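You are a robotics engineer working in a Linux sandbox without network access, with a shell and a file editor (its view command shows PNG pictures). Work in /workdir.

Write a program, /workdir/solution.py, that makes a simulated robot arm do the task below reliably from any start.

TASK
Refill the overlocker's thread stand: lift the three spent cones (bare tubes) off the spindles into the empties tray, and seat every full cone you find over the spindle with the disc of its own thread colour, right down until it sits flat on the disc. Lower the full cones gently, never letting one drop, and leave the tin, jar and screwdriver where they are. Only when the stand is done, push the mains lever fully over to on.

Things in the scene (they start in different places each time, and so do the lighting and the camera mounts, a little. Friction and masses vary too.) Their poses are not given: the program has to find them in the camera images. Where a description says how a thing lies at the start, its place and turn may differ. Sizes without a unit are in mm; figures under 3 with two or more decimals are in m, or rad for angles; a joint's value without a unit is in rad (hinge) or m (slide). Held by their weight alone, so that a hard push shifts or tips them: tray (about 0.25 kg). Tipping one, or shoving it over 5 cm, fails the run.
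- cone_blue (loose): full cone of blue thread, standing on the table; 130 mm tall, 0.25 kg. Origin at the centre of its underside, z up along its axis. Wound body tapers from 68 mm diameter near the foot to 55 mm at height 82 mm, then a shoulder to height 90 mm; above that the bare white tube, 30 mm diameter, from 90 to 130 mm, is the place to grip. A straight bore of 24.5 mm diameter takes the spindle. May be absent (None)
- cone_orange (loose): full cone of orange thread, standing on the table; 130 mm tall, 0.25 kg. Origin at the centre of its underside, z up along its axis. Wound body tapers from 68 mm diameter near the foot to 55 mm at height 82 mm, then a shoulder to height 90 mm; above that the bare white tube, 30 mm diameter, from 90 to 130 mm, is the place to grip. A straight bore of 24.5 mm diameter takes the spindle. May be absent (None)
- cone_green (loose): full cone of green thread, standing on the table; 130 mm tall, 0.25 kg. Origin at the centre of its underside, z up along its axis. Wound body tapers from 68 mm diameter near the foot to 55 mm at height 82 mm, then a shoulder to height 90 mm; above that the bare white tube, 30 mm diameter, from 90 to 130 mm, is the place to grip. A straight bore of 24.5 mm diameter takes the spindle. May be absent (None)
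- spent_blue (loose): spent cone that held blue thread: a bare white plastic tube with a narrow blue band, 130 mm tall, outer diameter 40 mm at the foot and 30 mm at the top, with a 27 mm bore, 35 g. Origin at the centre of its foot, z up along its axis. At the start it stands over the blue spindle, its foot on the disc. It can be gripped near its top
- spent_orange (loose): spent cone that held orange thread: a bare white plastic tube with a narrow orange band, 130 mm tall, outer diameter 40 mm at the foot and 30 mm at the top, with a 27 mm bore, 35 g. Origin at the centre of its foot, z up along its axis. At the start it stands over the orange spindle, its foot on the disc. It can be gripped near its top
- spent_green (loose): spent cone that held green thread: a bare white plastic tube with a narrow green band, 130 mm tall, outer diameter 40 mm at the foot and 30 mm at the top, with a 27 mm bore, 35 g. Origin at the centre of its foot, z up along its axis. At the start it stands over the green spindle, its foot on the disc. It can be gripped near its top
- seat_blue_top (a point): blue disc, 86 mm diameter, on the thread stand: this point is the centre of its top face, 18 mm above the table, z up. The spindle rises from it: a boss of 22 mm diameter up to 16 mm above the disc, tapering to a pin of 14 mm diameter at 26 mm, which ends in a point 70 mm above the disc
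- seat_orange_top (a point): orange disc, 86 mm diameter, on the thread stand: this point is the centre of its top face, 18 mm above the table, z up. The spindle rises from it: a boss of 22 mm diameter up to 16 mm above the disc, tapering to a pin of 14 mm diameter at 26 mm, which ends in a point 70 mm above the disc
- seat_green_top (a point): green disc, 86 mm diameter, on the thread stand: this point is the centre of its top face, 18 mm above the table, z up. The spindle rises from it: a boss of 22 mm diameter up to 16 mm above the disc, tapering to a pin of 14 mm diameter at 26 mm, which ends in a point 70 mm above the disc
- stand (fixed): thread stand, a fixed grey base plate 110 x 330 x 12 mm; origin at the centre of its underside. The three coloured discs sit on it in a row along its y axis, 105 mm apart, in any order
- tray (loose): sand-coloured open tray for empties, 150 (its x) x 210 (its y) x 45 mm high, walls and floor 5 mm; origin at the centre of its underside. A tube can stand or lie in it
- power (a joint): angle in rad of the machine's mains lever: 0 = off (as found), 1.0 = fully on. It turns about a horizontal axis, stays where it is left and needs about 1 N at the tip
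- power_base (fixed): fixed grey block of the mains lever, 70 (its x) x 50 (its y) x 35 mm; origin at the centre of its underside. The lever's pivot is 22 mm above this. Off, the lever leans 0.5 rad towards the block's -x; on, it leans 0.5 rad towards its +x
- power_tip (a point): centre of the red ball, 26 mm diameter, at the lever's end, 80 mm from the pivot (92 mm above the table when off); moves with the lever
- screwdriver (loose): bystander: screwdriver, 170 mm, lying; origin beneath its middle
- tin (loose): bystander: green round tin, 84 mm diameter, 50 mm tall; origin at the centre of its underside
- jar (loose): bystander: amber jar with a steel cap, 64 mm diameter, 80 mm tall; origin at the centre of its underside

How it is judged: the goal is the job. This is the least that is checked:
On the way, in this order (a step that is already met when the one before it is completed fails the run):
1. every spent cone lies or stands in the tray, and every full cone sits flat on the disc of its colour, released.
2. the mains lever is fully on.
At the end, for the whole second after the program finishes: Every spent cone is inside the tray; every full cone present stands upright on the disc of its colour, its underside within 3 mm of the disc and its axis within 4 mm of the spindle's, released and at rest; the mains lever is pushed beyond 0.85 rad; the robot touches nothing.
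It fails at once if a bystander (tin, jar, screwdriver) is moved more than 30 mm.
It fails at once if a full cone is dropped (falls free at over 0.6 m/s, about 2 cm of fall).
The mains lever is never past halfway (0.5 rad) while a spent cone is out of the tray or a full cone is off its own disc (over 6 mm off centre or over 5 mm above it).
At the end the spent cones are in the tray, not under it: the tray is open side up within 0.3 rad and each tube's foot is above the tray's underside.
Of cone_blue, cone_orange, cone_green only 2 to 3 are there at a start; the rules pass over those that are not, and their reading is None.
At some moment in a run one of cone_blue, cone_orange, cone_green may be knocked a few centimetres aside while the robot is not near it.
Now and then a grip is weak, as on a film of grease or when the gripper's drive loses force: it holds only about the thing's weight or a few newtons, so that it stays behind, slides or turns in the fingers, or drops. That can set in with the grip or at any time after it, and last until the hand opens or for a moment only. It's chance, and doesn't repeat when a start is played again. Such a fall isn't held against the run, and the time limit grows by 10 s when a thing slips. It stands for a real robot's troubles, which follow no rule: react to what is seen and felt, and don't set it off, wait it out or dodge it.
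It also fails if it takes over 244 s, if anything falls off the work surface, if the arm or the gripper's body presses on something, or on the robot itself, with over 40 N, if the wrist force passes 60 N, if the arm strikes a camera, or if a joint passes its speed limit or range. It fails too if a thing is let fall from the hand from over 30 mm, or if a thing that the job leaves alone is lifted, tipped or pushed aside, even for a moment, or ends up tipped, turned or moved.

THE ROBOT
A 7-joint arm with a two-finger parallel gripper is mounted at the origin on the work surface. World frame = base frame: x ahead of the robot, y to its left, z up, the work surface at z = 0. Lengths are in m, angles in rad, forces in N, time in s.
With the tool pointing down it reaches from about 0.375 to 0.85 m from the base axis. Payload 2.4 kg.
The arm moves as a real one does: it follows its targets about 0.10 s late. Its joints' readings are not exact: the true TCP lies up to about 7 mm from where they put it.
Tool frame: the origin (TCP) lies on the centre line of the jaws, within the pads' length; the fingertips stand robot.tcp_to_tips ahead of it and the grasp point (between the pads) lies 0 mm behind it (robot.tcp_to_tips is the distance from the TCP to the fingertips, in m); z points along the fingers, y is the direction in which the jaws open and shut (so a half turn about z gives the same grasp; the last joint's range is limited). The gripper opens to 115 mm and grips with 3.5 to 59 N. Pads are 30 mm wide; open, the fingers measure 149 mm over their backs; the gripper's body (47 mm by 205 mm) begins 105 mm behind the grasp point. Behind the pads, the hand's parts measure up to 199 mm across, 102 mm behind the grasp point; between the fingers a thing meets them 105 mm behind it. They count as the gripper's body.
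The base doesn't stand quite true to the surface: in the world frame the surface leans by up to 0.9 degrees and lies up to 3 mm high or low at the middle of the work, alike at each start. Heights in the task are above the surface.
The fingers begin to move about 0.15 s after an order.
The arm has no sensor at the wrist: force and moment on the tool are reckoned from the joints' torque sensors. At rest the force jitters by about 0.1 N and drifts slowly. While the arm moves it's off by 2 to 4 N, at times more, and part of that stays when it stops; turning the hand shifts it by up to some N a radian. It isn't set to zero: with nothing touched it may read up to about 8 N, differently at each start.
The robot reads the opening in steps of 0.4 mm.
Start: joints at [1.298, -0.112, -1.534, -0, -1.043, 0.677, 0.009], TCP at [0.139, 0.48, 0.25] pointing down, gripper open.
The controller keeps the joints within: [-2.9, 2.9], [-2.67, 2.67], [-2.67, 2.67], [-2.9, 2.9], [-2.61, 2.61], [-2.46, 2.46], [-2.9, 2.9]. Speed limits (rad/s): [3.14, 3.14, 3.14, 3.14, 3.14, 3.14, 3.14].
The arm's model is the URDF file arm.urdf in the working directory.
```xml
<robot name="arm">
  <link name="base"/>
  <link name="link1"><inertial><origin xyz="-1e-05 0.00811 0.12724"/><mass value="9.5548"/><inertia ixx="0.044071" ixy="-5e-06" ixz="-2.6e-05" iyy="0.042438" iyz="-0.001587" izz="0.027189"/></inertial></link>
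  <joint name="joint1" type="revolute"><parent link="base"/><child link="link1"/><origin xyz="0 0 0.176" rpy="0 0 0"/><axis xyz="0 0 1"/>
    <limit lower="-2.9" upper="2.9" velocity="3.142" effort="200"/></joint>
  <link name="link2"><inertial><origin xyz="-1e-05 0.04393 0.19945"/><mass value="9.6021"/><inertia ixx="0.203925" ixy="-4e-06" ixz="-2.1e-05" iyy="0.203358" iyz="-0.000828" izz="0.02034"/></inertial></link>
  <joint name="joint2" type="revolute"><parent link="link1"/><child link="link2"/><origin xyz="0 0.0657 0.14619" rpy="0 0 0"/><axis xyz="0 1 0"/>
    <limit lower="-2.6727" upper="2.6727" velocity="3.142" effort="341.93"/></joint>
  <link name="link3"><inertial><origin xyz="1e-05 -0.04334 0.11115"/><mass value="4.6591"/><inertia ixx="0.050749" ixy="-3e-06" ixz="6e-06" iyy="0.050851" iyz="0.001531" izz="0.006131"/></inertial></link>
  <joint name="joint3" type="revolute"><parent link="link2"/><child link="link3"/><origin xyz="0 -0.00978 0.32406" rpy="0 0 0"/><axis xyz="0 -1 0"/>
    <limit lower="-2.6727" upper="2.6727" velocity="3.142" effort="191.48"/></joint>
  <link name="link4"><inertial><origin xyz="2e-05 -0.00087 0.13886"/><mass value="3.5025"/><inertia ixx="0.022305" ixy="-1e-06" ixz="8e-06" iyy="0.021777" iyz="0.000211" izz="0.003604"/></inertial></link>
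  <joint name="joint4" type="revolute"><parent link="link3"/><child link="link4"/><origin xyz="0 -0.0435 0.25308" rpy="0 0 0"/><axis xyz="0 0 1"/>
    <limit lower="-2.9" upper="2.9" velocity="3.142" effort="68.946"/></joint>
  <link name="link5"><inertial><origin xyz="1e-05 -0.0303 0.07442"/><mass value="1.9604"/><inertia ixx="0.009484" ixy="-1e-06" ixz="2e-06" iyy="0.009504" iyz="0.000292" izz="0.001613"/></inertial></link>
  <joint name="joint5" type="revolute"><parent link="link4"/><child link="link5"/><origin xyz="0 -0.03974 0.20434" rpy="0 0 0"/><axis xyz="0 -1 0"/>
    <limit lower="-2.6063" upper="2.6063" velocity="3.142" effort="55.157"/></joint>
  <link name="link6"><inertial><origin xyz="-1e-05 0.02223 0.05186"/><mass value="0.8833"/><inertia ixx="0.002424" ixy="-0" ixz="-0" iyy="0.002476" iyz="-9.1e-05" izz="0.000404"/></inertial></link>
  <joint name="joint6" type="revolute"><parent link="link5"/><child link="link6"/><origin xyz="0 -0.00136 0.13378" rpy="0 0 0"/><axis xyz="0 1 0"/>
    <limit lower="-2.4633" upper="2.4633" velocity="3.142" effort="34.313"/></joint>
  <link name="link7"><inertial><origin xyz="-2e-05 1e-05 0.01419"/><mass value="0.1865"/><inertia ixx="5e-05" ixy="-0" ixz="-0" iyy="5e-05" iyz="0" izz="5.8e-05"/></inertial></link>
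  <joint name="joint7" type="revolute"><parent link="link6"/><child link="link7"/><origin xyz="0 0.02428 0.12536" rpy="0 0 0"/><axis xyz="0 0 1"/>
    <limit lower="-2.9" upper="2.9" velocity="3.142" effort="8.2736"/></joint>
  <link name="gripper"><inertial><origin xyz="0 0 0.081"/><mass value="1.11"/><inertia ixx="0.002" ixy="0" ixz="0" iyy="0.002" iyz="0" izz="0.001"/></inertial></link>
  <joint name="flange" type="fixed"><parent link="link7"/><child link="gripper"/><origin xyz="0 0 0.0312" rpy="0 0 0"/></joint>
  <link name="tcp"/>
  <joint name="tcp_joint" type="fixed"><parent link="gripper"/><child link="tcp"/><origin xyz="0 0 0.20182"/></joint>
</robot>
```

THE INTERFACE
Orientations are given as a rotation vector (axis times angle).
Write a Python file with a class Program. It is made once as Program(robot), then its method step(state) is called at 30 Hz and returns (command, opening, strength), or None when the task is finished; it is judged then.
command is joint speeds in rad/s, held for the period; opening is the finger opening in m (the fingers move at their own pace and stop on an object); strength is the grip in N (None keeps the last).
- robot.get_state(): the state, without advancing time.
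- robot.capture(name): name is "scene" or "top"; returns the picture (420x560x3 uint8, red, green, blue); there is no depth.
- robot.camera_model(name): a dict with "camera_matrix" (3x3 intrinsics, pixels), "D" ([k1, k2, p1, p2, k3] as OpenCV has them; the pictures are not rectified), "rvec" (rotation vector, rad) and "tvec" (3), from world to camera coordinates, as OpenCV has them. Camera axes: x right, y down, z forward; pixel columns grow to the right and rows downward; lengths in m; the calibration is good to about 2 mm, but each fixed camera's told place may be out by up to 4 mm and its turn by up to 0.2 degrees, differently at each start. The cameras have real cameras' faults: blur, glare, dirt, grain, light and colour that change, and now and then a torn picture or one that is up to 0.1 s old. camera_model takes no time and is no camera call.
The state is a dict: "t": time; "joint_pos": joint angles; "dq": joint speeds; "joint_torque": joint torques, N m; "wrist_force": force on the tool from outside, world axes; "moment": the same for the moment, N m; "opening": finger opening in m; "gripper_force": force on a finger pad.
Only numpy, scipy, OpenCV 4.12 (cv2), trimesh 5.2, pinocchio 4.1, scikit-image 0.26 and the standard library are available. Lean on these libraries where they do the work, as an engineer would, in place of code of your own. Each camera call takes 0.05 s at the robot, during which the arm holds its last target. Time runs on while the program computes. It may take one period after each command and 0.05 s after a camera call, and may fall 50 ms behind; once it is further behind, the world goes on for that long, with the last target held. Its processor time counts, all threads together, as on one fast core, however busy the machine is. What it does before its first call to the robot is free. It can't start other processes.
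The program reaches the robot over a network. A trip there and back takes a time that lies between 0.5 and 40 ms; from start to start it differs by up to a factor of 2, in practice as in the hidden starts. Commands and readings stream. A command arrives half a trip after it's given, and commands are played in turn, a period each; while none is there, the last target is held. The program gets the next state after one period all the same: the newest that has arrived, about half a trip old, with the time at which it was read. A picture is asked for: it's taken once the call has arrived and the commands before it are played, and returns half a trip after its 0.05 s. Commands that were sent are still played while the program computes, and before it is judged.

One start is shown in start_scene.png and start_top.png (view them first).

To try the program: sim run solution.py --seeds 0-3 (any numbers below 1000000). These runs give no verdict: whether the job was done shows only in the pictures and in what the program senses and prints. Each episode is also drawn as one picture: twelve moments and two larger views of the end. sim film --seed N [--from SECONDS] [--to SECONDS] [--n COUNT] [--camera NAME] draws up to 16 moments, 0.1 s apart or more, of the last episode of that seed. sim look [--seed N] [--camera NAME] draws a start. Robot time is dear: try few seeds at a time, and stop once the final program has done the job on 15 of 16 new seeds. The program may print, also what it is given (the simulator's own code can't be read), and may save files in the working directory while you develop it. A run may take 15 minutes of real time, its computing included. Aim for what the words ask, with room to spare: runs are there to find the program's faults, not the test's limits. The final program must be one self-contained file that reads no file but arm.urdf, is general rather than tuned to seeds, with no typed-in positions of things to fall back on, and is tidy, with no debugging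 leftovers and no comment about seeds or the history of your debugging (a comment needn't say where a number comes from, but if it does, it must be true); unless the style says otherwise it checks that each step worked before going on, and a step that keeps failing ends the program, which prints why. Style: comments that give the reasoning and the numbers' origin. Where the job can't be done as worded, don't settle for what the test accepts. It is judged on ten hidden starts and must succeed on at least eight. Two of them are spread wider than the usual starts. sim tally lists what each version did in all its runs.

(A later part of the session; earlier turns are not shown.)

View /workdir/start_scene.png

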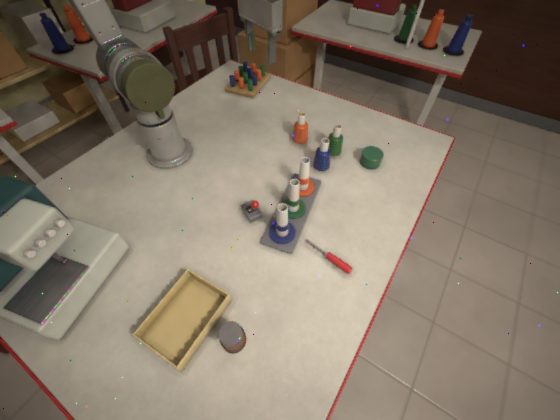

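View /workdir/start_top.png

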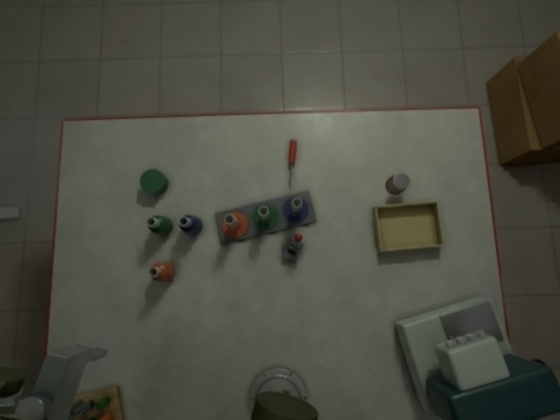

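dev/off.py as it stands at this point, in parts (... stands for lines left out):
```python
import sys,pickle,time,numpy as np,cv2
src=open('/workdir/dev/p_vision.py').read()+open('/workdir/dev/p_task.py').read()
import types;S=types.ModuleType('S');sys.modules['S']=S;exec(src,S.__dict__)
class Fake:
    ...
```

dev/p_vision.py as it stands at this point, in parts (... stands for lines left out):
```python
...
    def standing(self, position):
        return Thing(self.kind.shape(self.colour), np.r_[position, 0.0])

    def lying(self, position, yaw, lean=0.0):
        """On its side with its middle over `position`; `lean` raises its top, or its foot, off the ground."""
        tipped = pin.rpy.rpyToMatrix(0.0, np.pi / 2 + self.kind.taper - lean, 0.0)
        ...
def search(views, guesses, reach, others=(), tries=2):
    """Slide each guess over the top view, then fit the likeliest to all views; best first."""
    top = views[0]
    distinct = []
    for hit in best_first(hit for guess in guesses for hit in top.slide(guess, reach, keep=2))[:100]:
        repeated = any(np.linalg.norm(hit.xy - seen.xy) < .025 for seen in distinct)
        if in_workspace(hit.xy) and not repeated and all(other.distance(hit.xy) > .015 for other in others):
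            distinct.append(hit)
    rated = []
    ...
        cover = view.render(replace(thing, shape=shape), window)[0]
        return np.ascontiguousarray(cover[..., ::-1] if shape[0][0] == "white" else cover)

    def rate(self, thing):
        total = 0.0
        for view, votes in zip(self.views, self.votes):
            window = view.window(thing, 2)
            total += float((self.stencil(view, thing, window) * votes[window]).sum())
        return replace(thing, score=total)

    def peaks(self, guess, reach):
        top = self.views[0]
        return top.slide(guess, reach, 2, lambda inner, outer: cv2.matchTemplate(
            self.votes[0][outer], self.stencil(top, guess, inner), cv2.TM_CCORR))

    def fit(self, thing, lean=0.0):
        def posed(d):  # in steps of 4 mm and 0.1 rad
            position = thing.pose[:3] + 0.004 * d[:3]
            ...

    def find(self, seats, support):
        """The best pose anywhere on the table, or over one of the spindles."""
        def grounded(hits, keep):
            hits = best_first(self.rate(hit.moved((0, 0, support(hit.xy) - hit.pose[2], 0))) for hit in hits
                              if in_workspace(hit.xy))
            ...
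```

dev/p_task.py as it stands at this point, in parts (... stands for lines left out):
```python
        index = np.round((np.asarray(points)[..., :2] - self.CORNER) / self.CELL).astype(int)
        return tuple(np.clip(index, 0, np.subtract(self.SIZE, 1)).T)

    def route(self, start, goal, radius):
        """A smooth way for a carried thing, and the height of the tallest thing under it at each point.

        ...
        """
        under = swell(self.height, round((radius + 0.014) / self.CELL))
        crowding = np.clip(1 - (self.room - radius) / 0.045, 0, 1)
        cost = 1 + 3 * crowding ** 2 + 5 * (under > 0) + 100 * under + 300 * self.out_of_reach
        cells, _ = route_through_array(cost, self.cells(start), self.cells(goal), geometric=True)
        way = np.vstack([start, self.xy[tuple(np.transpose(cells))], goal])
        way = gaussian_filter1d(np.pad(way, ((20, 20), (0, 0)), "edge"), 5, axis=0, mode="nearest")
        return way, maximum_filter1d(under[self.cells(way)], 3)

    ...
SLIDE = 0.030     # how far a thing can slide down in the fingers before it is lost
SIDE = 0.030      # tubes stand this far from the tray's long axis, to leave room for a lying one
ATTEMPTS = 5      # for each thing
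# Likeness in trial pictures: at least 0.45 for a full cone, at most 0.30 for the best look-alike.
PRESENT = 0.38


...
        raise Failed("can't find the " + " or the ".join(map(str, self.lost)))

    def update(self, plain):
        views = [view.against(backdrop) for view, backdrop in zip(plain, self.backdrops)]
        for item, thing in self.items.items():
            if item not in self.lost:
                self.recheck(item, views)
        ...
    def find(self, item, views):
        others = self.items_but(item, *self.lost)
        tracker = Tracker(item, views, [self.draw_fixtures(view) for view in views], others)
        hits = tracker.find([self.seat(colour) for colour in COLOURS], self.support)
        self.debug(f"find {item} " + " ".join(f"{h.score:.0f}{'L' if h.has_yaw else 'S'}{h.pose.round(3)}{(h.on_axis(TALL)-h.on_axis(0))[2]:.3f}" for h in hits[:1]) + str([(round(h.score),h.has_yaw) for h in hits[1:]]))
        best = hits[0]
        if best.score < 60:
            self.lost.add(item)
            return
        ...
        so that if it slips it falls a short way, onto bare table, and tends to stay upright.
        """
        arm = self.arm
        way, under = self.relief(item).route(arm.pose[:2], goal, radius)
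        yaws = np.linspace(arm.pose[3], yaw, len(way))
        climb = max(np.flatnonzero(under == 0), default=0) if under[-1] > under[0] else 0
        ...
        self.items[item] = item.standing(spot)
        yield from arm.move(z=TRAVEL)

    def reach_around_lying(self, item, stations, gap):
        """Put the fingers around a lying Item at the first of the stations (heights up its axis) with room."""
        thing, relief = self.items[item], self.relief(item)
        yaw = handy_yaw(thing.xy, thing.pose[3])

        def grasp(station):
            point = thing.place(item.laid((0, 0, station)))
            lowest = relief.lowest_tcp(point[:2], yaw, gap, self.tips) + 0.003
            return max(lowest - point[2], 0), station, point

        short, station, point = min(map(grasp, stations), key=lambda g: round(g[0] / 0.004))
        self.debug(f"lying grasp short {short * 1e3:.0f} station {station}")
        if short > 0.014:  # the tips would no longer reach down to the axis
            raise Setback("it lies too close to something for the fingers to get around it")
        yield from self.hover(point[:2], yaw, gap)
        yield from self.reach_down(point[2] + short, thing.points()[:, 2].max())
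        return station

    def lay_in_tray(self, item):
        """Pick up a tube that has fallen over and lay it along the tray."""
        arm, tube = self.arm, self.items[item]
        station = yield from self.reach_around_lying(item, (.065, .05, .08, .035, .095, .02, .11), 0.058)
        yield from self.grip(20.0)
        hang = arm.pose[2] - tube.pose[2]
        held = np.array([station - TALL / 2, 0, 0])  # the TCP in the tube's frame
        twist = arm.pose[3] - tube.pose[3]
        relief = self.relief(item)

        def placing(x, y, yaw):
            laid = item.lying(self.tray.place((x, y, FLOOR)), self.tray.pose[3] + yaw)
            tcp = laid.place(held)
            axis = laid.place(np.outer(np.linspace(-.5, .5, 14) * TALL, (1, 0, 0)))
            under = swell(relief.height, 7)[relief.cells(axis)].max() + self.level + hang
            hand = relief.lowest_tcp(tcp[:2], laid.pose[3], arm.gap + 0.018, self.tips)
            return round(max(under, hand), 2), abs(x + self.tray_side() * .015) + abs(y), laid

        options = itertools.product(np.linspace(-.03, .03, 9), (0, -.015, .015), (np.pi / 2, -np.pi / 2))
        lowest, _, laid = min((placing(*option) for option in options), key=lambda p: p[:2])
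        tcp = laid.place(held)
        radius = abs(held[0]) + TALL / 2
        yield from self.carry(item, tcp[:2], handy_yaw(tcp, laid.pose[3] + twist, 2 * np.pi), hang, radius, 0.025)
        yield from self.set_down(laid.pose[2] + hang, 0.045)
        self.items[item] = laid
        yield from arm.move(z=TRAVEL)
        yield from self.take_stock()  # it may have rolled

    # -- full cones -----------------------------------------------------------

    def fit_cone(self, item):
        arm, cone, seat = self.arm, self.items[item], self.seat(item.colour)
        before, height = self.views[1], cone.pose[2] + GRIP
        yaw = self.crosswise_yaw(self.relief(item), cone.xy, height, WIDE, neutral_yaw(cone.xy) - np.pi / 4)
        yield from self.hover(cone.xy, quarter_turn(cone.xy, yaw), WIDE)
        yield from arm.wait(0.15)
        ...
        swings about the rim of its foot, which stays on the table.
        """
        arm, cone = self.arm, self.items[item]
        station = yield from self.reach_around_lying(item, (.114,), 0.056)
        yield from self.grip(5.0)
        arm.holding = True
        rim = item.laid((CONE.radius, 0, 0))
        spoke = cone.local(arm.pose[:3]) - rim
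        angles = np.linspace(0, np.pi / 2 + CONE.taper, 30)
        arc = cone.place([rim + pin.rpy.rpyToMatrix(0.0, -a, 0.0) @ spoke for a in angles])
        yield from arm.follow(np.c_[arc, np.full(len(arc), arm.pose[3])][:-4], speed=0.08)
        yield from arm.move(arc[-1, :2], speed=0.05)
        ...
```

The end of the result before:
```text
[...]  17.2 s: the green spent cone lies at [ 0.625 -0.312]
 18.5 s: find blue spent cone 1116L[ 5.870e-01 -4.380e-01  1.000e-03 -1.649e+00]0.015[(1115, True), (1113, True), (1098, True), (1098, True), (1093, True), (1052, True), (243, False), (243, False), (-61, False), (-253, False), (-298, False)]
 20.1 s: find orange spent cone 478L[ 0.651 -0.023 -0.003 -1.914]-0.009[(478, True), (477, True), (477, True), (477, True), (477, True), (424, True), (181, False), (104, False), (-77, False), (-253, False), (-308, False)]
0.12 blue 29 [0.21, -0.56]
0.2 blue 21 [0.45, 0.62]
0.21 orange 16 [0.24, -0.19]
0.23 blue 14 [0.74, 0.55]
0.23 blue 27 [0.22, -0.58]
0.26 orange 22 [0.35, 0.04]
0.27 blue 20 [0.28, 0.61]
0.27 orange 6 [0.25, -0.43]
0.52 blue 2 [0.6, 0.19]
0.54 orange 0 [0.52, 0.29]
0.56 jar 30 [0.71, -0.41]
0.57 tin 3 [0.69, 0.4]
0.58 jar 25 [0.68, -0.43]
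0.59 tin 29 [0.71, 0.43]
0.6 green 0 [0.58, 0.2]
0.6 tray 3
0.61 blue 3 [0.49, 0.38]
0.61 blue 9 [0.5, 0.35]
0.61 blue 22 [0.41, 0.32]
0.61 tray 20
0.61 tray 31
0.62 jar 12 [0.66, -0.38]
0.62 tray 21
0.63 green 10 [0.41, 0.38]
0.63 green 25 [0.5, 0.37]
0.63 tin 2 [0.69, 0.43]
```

```bash
cd /workdir; cat > dev/ed.py <<'E'
def sub(f,a,b):
    s=open(f).read(); assert s.count(a)==1,(a,s.count(a)); open(f,'w').write(s.replace(a,b))
def between(f,a,b,new):
    s=open(f).read(); i=s.index(a); j=s.index(b,i) if b else len(s); open(f,'w').write(s[:i]+new+s[j:])
v='/workdir/dev/p_vision.py';t='/workdir/dev/p_task.py'
E
cd dev; python3 - <<'E'
from ed import *
between(v,'''    def rate(self, thing):
        total''','    def peaks','''    def rate(self, thing):
        coloured = white = 0.0
        for view, votes in zip(self.views, self.votes):
            window = view.window(thing, 2)
            share = (self.stencil(view, thing, window) * votes[window]).sum((0, 1))
            coloured, white = coloured + share[0], white + share[1]
        # A new shadow also votes white, so white counts in full only beside some colour.
        trust = np.clip(0.25 + coloured / 100, 0.25, 1) if white > 0 else 1
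        return replace(thing, score=float(coloured + trust * white))

''')
between(v,'    def fit(self, thing, lean=0.0):','        def posed','''    def fit(self, thing):
        lean = self.item.lean(thing)

''')
sub(v,'''    def lying(self, position''','''    def lean(self, thing):
        return np.arcsin(np.clip((thing.on_axis(TALL) - thing.on_axis(0))[2] / TALL, -1, 1)) + self.kind.taper

    def lying(self, position''')
between(v,'        def grounded(',None,'''        def likeliest(hits, keep):
            hits = [self.rate(hit.moved((0, 0, support(hit.xy) - hit.pose[2], 0)))
                    for hit in best_first(hits) if in_workspace(hit.xy)]
            distinct = []
            for hit in best_first(hits):
                if all(np.linalg.norm(hit.on_axis(TALL) - seen.on_axis(TALL)) > .035 for seen in distinct):
                    distinct.append(hit)
            return distinct[:keep]

        places, reach = tiling(2, 4)
        upright = [hit for xy in places for hit in self.peaks(self.item.standing((*xy, 0)), reach)]
        (middle,), reach = tiling(1, 1)
        flat = [hit for yaw in turns(24) for hit in self.peaks(self.item.lying((*middle, 0), yaw), reach)]
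        fallen = [self.item.lying(hit.pose[:3], hit.pose[3], lean) for hit in flat for lean in (0, -.5, .5)]
        fits = [self.fit(hit) for hit in likeliest(upright, 2) + likeliest(fallen, 4)]
        return best_first(fits + [self.rate(self.item.standing(seat)) for seat in seats])
''')
sub(v,"all(other.distance(hit.xy) > .015 for other in others)","all(other.distance(hit.xy) > apart for other in others)")
sub(v,"    distinct = []\n    for hit in best_first(hit for guess","    # Things don't overlap, so a hit's middle is at least half its width, less 8 mm of error, from any other.\n    apart = np.ptp(np.vstack([points for _, points in guesses[0].shape])[:, :2], axis=0).min() / 2 - .008\n    distinct = []\n    for hit in best_first(hit for guess")
sub(t,'''        hits = tracker.find([self.seat(colour) for colour in COLOURS], self.support)
''','''        before = self.items[item]
        hits = [tracker.fit(before)] if item not in self.lost else []
        if not hits or hits[0].score < max(0.8 * before.score, FOUND):
            hits = best_first(hits + tracker.find([self.seat(colour) for colour in COLOURS], self.support))
''')
sub(t,"best.score < 60","best.score < FOUND")
sub(t,"# Likeness in trial pictures: at least 0.45 for a full cone, at most 0.30 for the best look-alike.\nPRESENT = 0.38","# Likeness in trial pictures: at least 0.52 for a full cone, at most 0.27 for the best look-alike.\nPRESENT = 0.40\nFOUND = 110")
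sub(t,'''        views = [view.against(backdrop) for view, backdrop in zip(plain, self.backdrops)]
''','''        nudged = refine(plain, self.tray, self.items_but(*self.lost))
        self.debug(f"tray {nudged.score:.2f} {((nudged.pose - self.tray.pose) * 1e3).round(1)}")
        if np.linalg.norm(nudged.xy - self.tray.xy) > 0.008:  # more than the fit wanders
            before, self.tray = self.tray, nudged
            self.backdrops = [np.where(view.outline([before, nudged]), self.draw_fixtures(view), backdrop)
                              for view, backdrop in zip(plain, self.backdrops)]
        views = [view.against(backdrop) for view, backdrop in zip(plain, self.backdrops)]
''')
between(t,'    def reach_around_lying','    # -- full cones','''    def reach_around_lying(self, item, stations, gap):
        """Put the fingers around a fallen Item, at the first station (distance from its foot) with room."""
        thing, relief = self.items[item], self.relief(item)
        bystanders = Relief(self.bystanders, self.level)
        yaw = handy_yaw(thing.xy, thing.pose[3])
        grasps = []
        for station in stations:
            point = thing.on_axis(station)
            if bystanders.lowest_tcp(point[:2], yaw, gap, self.tips) < self.level + self.tips + 0.001:
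                short = max(relief.lowest_tcp(point[:2], yaw, gap, self.tips) + 0.004 - point[2], 0)
                grasps.append((short, point))
        short, point = min(grasps, key=lambda grasp: round(grasp[0] / 0.004), default=(np.inf, None))
        self.debug(f"lying grasp short {short * 1e3:.0f} {point}")
        if short > self.tips + 0.002:  # the tips would no longer reach down to the axis
            raise Setback("it lies too close to something for the fingers to get around it")
        yield from self.hover(point[:2], yaw, gap)
        yield from self.reach_down(point[2] + short, point[2] + 0.030)
        return point

    def lay_in_tray(self, item):
        """Pick up a tube that has fallen over and lay it along the tray."""
        arm, tube = self.arm, self.items[item]
        point = yield from self.reach_around_lying(item, (.065, .08, .05, .095, .035, .11, .02), 0.056)
        yield from self.grip(10.0)  # light enough for a leaning tube to swivel level when it is put down
        hang = arm.pose[2] - tube.pose[2]
        level_hang = arm.pose[2] - point[2] + TUBE.radius
        held, twist = tube.local(point) * (1, 1, 0), arm.pose[3] - tube.pose[3]
        relief = self.relief(item)
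        beside = swell(relief.height, round(0.024 / Relief.CELL))

        def placing(x, y, yaw):
            laid = item.lying(self.tray.place((x, y, FLOOR)), self.tray.pose[3] + yaw)
            axis = [laid.on_axis(station) for station in np.linspace(0.02, TALL - 0.02, 10)]
            rests = self.level + beside[relief.cells(axis)].max() + level_hang
            hand = relief.lowest_tcp(laid.place(held)[:2], laid.pose[3], arm.gap + 0.018, self.tips)
            return round(max(rests, hand), 2), abs(x + self.tray_side() * .018) + abs(y), laid

        options = itertools.product(np.linspace(-.036, .036, 13), (0, -.018, .018), (np.pi / 2, -np.pi / 2))
        lowest, _, laid = min((placing(*option) for option in options), key=lambda p: p[:2])
        tcp = laid.place(held)
        yaw = handy_yaw(tcp, laid.pose[3] + twist)
        if np.cos(yaw - twist - laid.pose[3]) < 0:  # end for end, which the last joint can reach
            laid = laid.moved((0, 0, 0, np.pi))
            tcp = laid.place(held)
        yield from self.carry(item, tcp[:2], yaw, hang, abs(held[0]) + TALL / 2, 0.025)
        yield from self.set_down(laid.pose[2] + level_hang, hang - level_hang + 0.045)
        self.items[item] = laid
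        yield from arm.move(z=TRAVEL)
        self.lost.add(item)  # it may roll
        yield from self.take_stock()

''')
sub(t,'''        station = yield from self.reach_around_lying(item, (.114,), 0.056)''','''        yield from self.reach_around_lying(item, (.114,), 0.056)''')
between(t,'        rim = item.laid(','        arc = cone','''        upright = np.pi / 2 + CONE.taper - item.lean(cone)
        rim = cone.local(cone.on_axis(0)) + CONE.radius * np.array([np.cos(upright), 0, -np.sin(upright)])
        spoke = cone.local(arm.pose[:3]) - rim
        angles = np.linspace(0, upright, 30)
''')
sub(t,"        cost = 1 + 3 * crowding ** 2 + 5 * (under > 0) + 100 * under + 300 * self.out_of_reach\n","""        cost = 1 + 3 * crowding ** 2 + 5 * (under > 0) + 100 * under + 300 * self.out_of_reach
        for thing in shunned:  # what falls may roll, so these get a wide berth
            cost += 4 * np.clip(1 - np.linalg.norm(self.xy - thing.xy, axis=2) / 0.2, 0, 1)
""")
sub(t,"def route(self, start, goal, radius):","def route(self, start, goal, radius, shunned):")
sub(t,"route(arm.pose[:2], goal, radius)","route(arm.pose[:2], goal, radius, self.bystanders)")
E
cd ..;export OMP_NUM_THREADS=1; python3 dev/off.py -0.05236 1 4 6 7 | grep -v full;python3 dev/off.py -0.03534 1 2 4| grep -v full; python3 -c "
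import cv2,numpy as np
cv2.imwrite('pics/b.png',np.vstack([cv2.imread('pics/b-0.05236.png'),cv2.imread('pics/b-0.03534.png')[-420:]]))"
```

View /workdir/pics/b.png

```text
look 1
  9.4 s: tray 0.47 [ 0.7  0.4 -0.7 18. ]
  9.5 s: green spent cone 0.11 [-2.  -2.3 -9.8  0. ]
  9.5 s: orange spent cone 0.88 [0.8 0.3 4.1 0. ]
  9.6 s: blue spent cone 0.81 [0.9 0.7 1.7 0. ]
 11.0 s: find green spent cone 1043L[ 0.379 -0.492  0.008 -3.214]0.066[(1042, True), (735, True), (76, True), (27, False), (10, False), (0, False), (0, False), (0, False)]
 11.0 s: the green spent cone lies at [ 0.379 -0.492]
look 4
 11.6 s: tray 0.45 [-0.1  1.6 -0.9 13.5]
 11.7 s: orange spent cone 0.28 [-15.1   2.9  -4.9   0. ]
 11.8 s: blue spent cone 0.81 [-0.1  0.2  0.9  0. ]
 13.5 s: find orange spent cone 671L[ 0.448 -0.278 -0.003 -2.381]0.018[(666, True), (579, True), (574, True), (9, False), (9, False), (0, False), (-108, False), (-226, False)]
 13.5 s: the orange spent cone lies at [ 0.448 -0.278]
 13.7 s: find green spent cone 1055L[ 0.379 -0.492  0.008 -3.213]0.066[]
look 6
 14.3 s: tray 0.38 [-0.4  1.6 -1.  12.6]
 14.4 s: blue spent cone 0.18 [-33.  -11.3  -1.9   0. ]
 16.4 s: find blue spent cone 74L[ 0.629  0.274 -0.001  0.149]-0.005[(74, True), (73, True), (53, True), (9, False), (8, False), (-87, False), (-225, False), (-360, False)]
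 16.6 s: find green spent cone 874L[ 0.377 -0.492  0.014 -3.192]0.065[]
 16.9 s: find orange spent cone 675L[ 0.448 -0.278 -0.003 -2.383]0.019[]
look 7
 17.7 s: tray 0.29 [  0.1 -17.6  -0.5  51.6]
 19.6 s: find blue spent cone 123L[ 0.446 -0.525  0.005 -0.759]-0.013[(123, True), (120, True), (52, True), (9, False), (1, False), (-81, False), (-224, False), (-349, False)]
 19.6 s: the blue spent cone lies at [ 0.446 -0.525]
 19.9 s: find green spent cone 767L[ 0.38  -0.518  0.012 -3.342]0.066[]
 21.4 s: find orange spent cone 466L[ 0.434 -0.489  0.01  -1.35 ]0.037[(465, True), (346, True), (146, True), (9, False), (1, False), (-87, False), (-224, False), (-328, False), (-394, True)]
look 1
  8.2 s: tray 0.69 [0. 0. 0. 0.]
  8.3 s: blue spent cone 0.21 [-0.2  0.4  2.5  0. ]
  8.3 s: orange spent cone 0.80 [2.  1.7 2.6 0. ]
  8.4 s: green spent cone 0.63 [1.3 0.4 1.6 0. ]
 10.1 s: find blue spent cone 1111L[ 0.588 -0.438  0.003 -1.654]0.014[(1111, True), (1053, True), (1051, True), (153, False), (14, False), (0, False), (0, False), (0, False)]
 10.1 s: the blue spent cone lies at [ 0.588 -0.438]
look 2
 10.7 s: tray 0.69 [-0.1 -0.  -0.4  0.1]
 10.7 s: orange spent cone 0.35 [-5.2  0.7 -2.2  0. ]
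 10.8 s: green spent cone 0.62 [-0.7  0.1 -0.8  0. ]
 12.5 s: find orange spent cone 481L[ 6.520e-01 -2.400e-02 -1.000e-03 -1.881e+00]-0.006[(481, True), (455, True), (454, True), (8, False), (8, False), (0, False), (-40, False), (-307, False)]
 12.5 s: the orange spent cone lies at [ 0.652 -0.024]
 12.7 s: find blue spent cone 1111L[ 0.587 -0.438  0.003 -1.655]0.012[]
look 4
 13.3 s: tray 0.68 [ 0.2  0.  -0.4  1. ]
 13.4 s: green spent cone 0.23 [-26.6 -28.5   3.7   0. ]
 15.1 s: find green spent cone 733L[ 0.625 -0.312  0.001  0.084]0.007[(679, True), (634, True), (632, True), (130, False), (128, False), (-44, False), (-298, False), (-308, False)]
 15.1 s: the green spent cone lies at [ 0.625 -0.312]
 15.3 s: find blue spent cone 1121L[ 0.587 -0.438  0.005 -1.661]0.011[]
 15.6 s: find orange spent cone 478L[ 0.65  -0.023 -0.002 -1.919]-0.006[]
```

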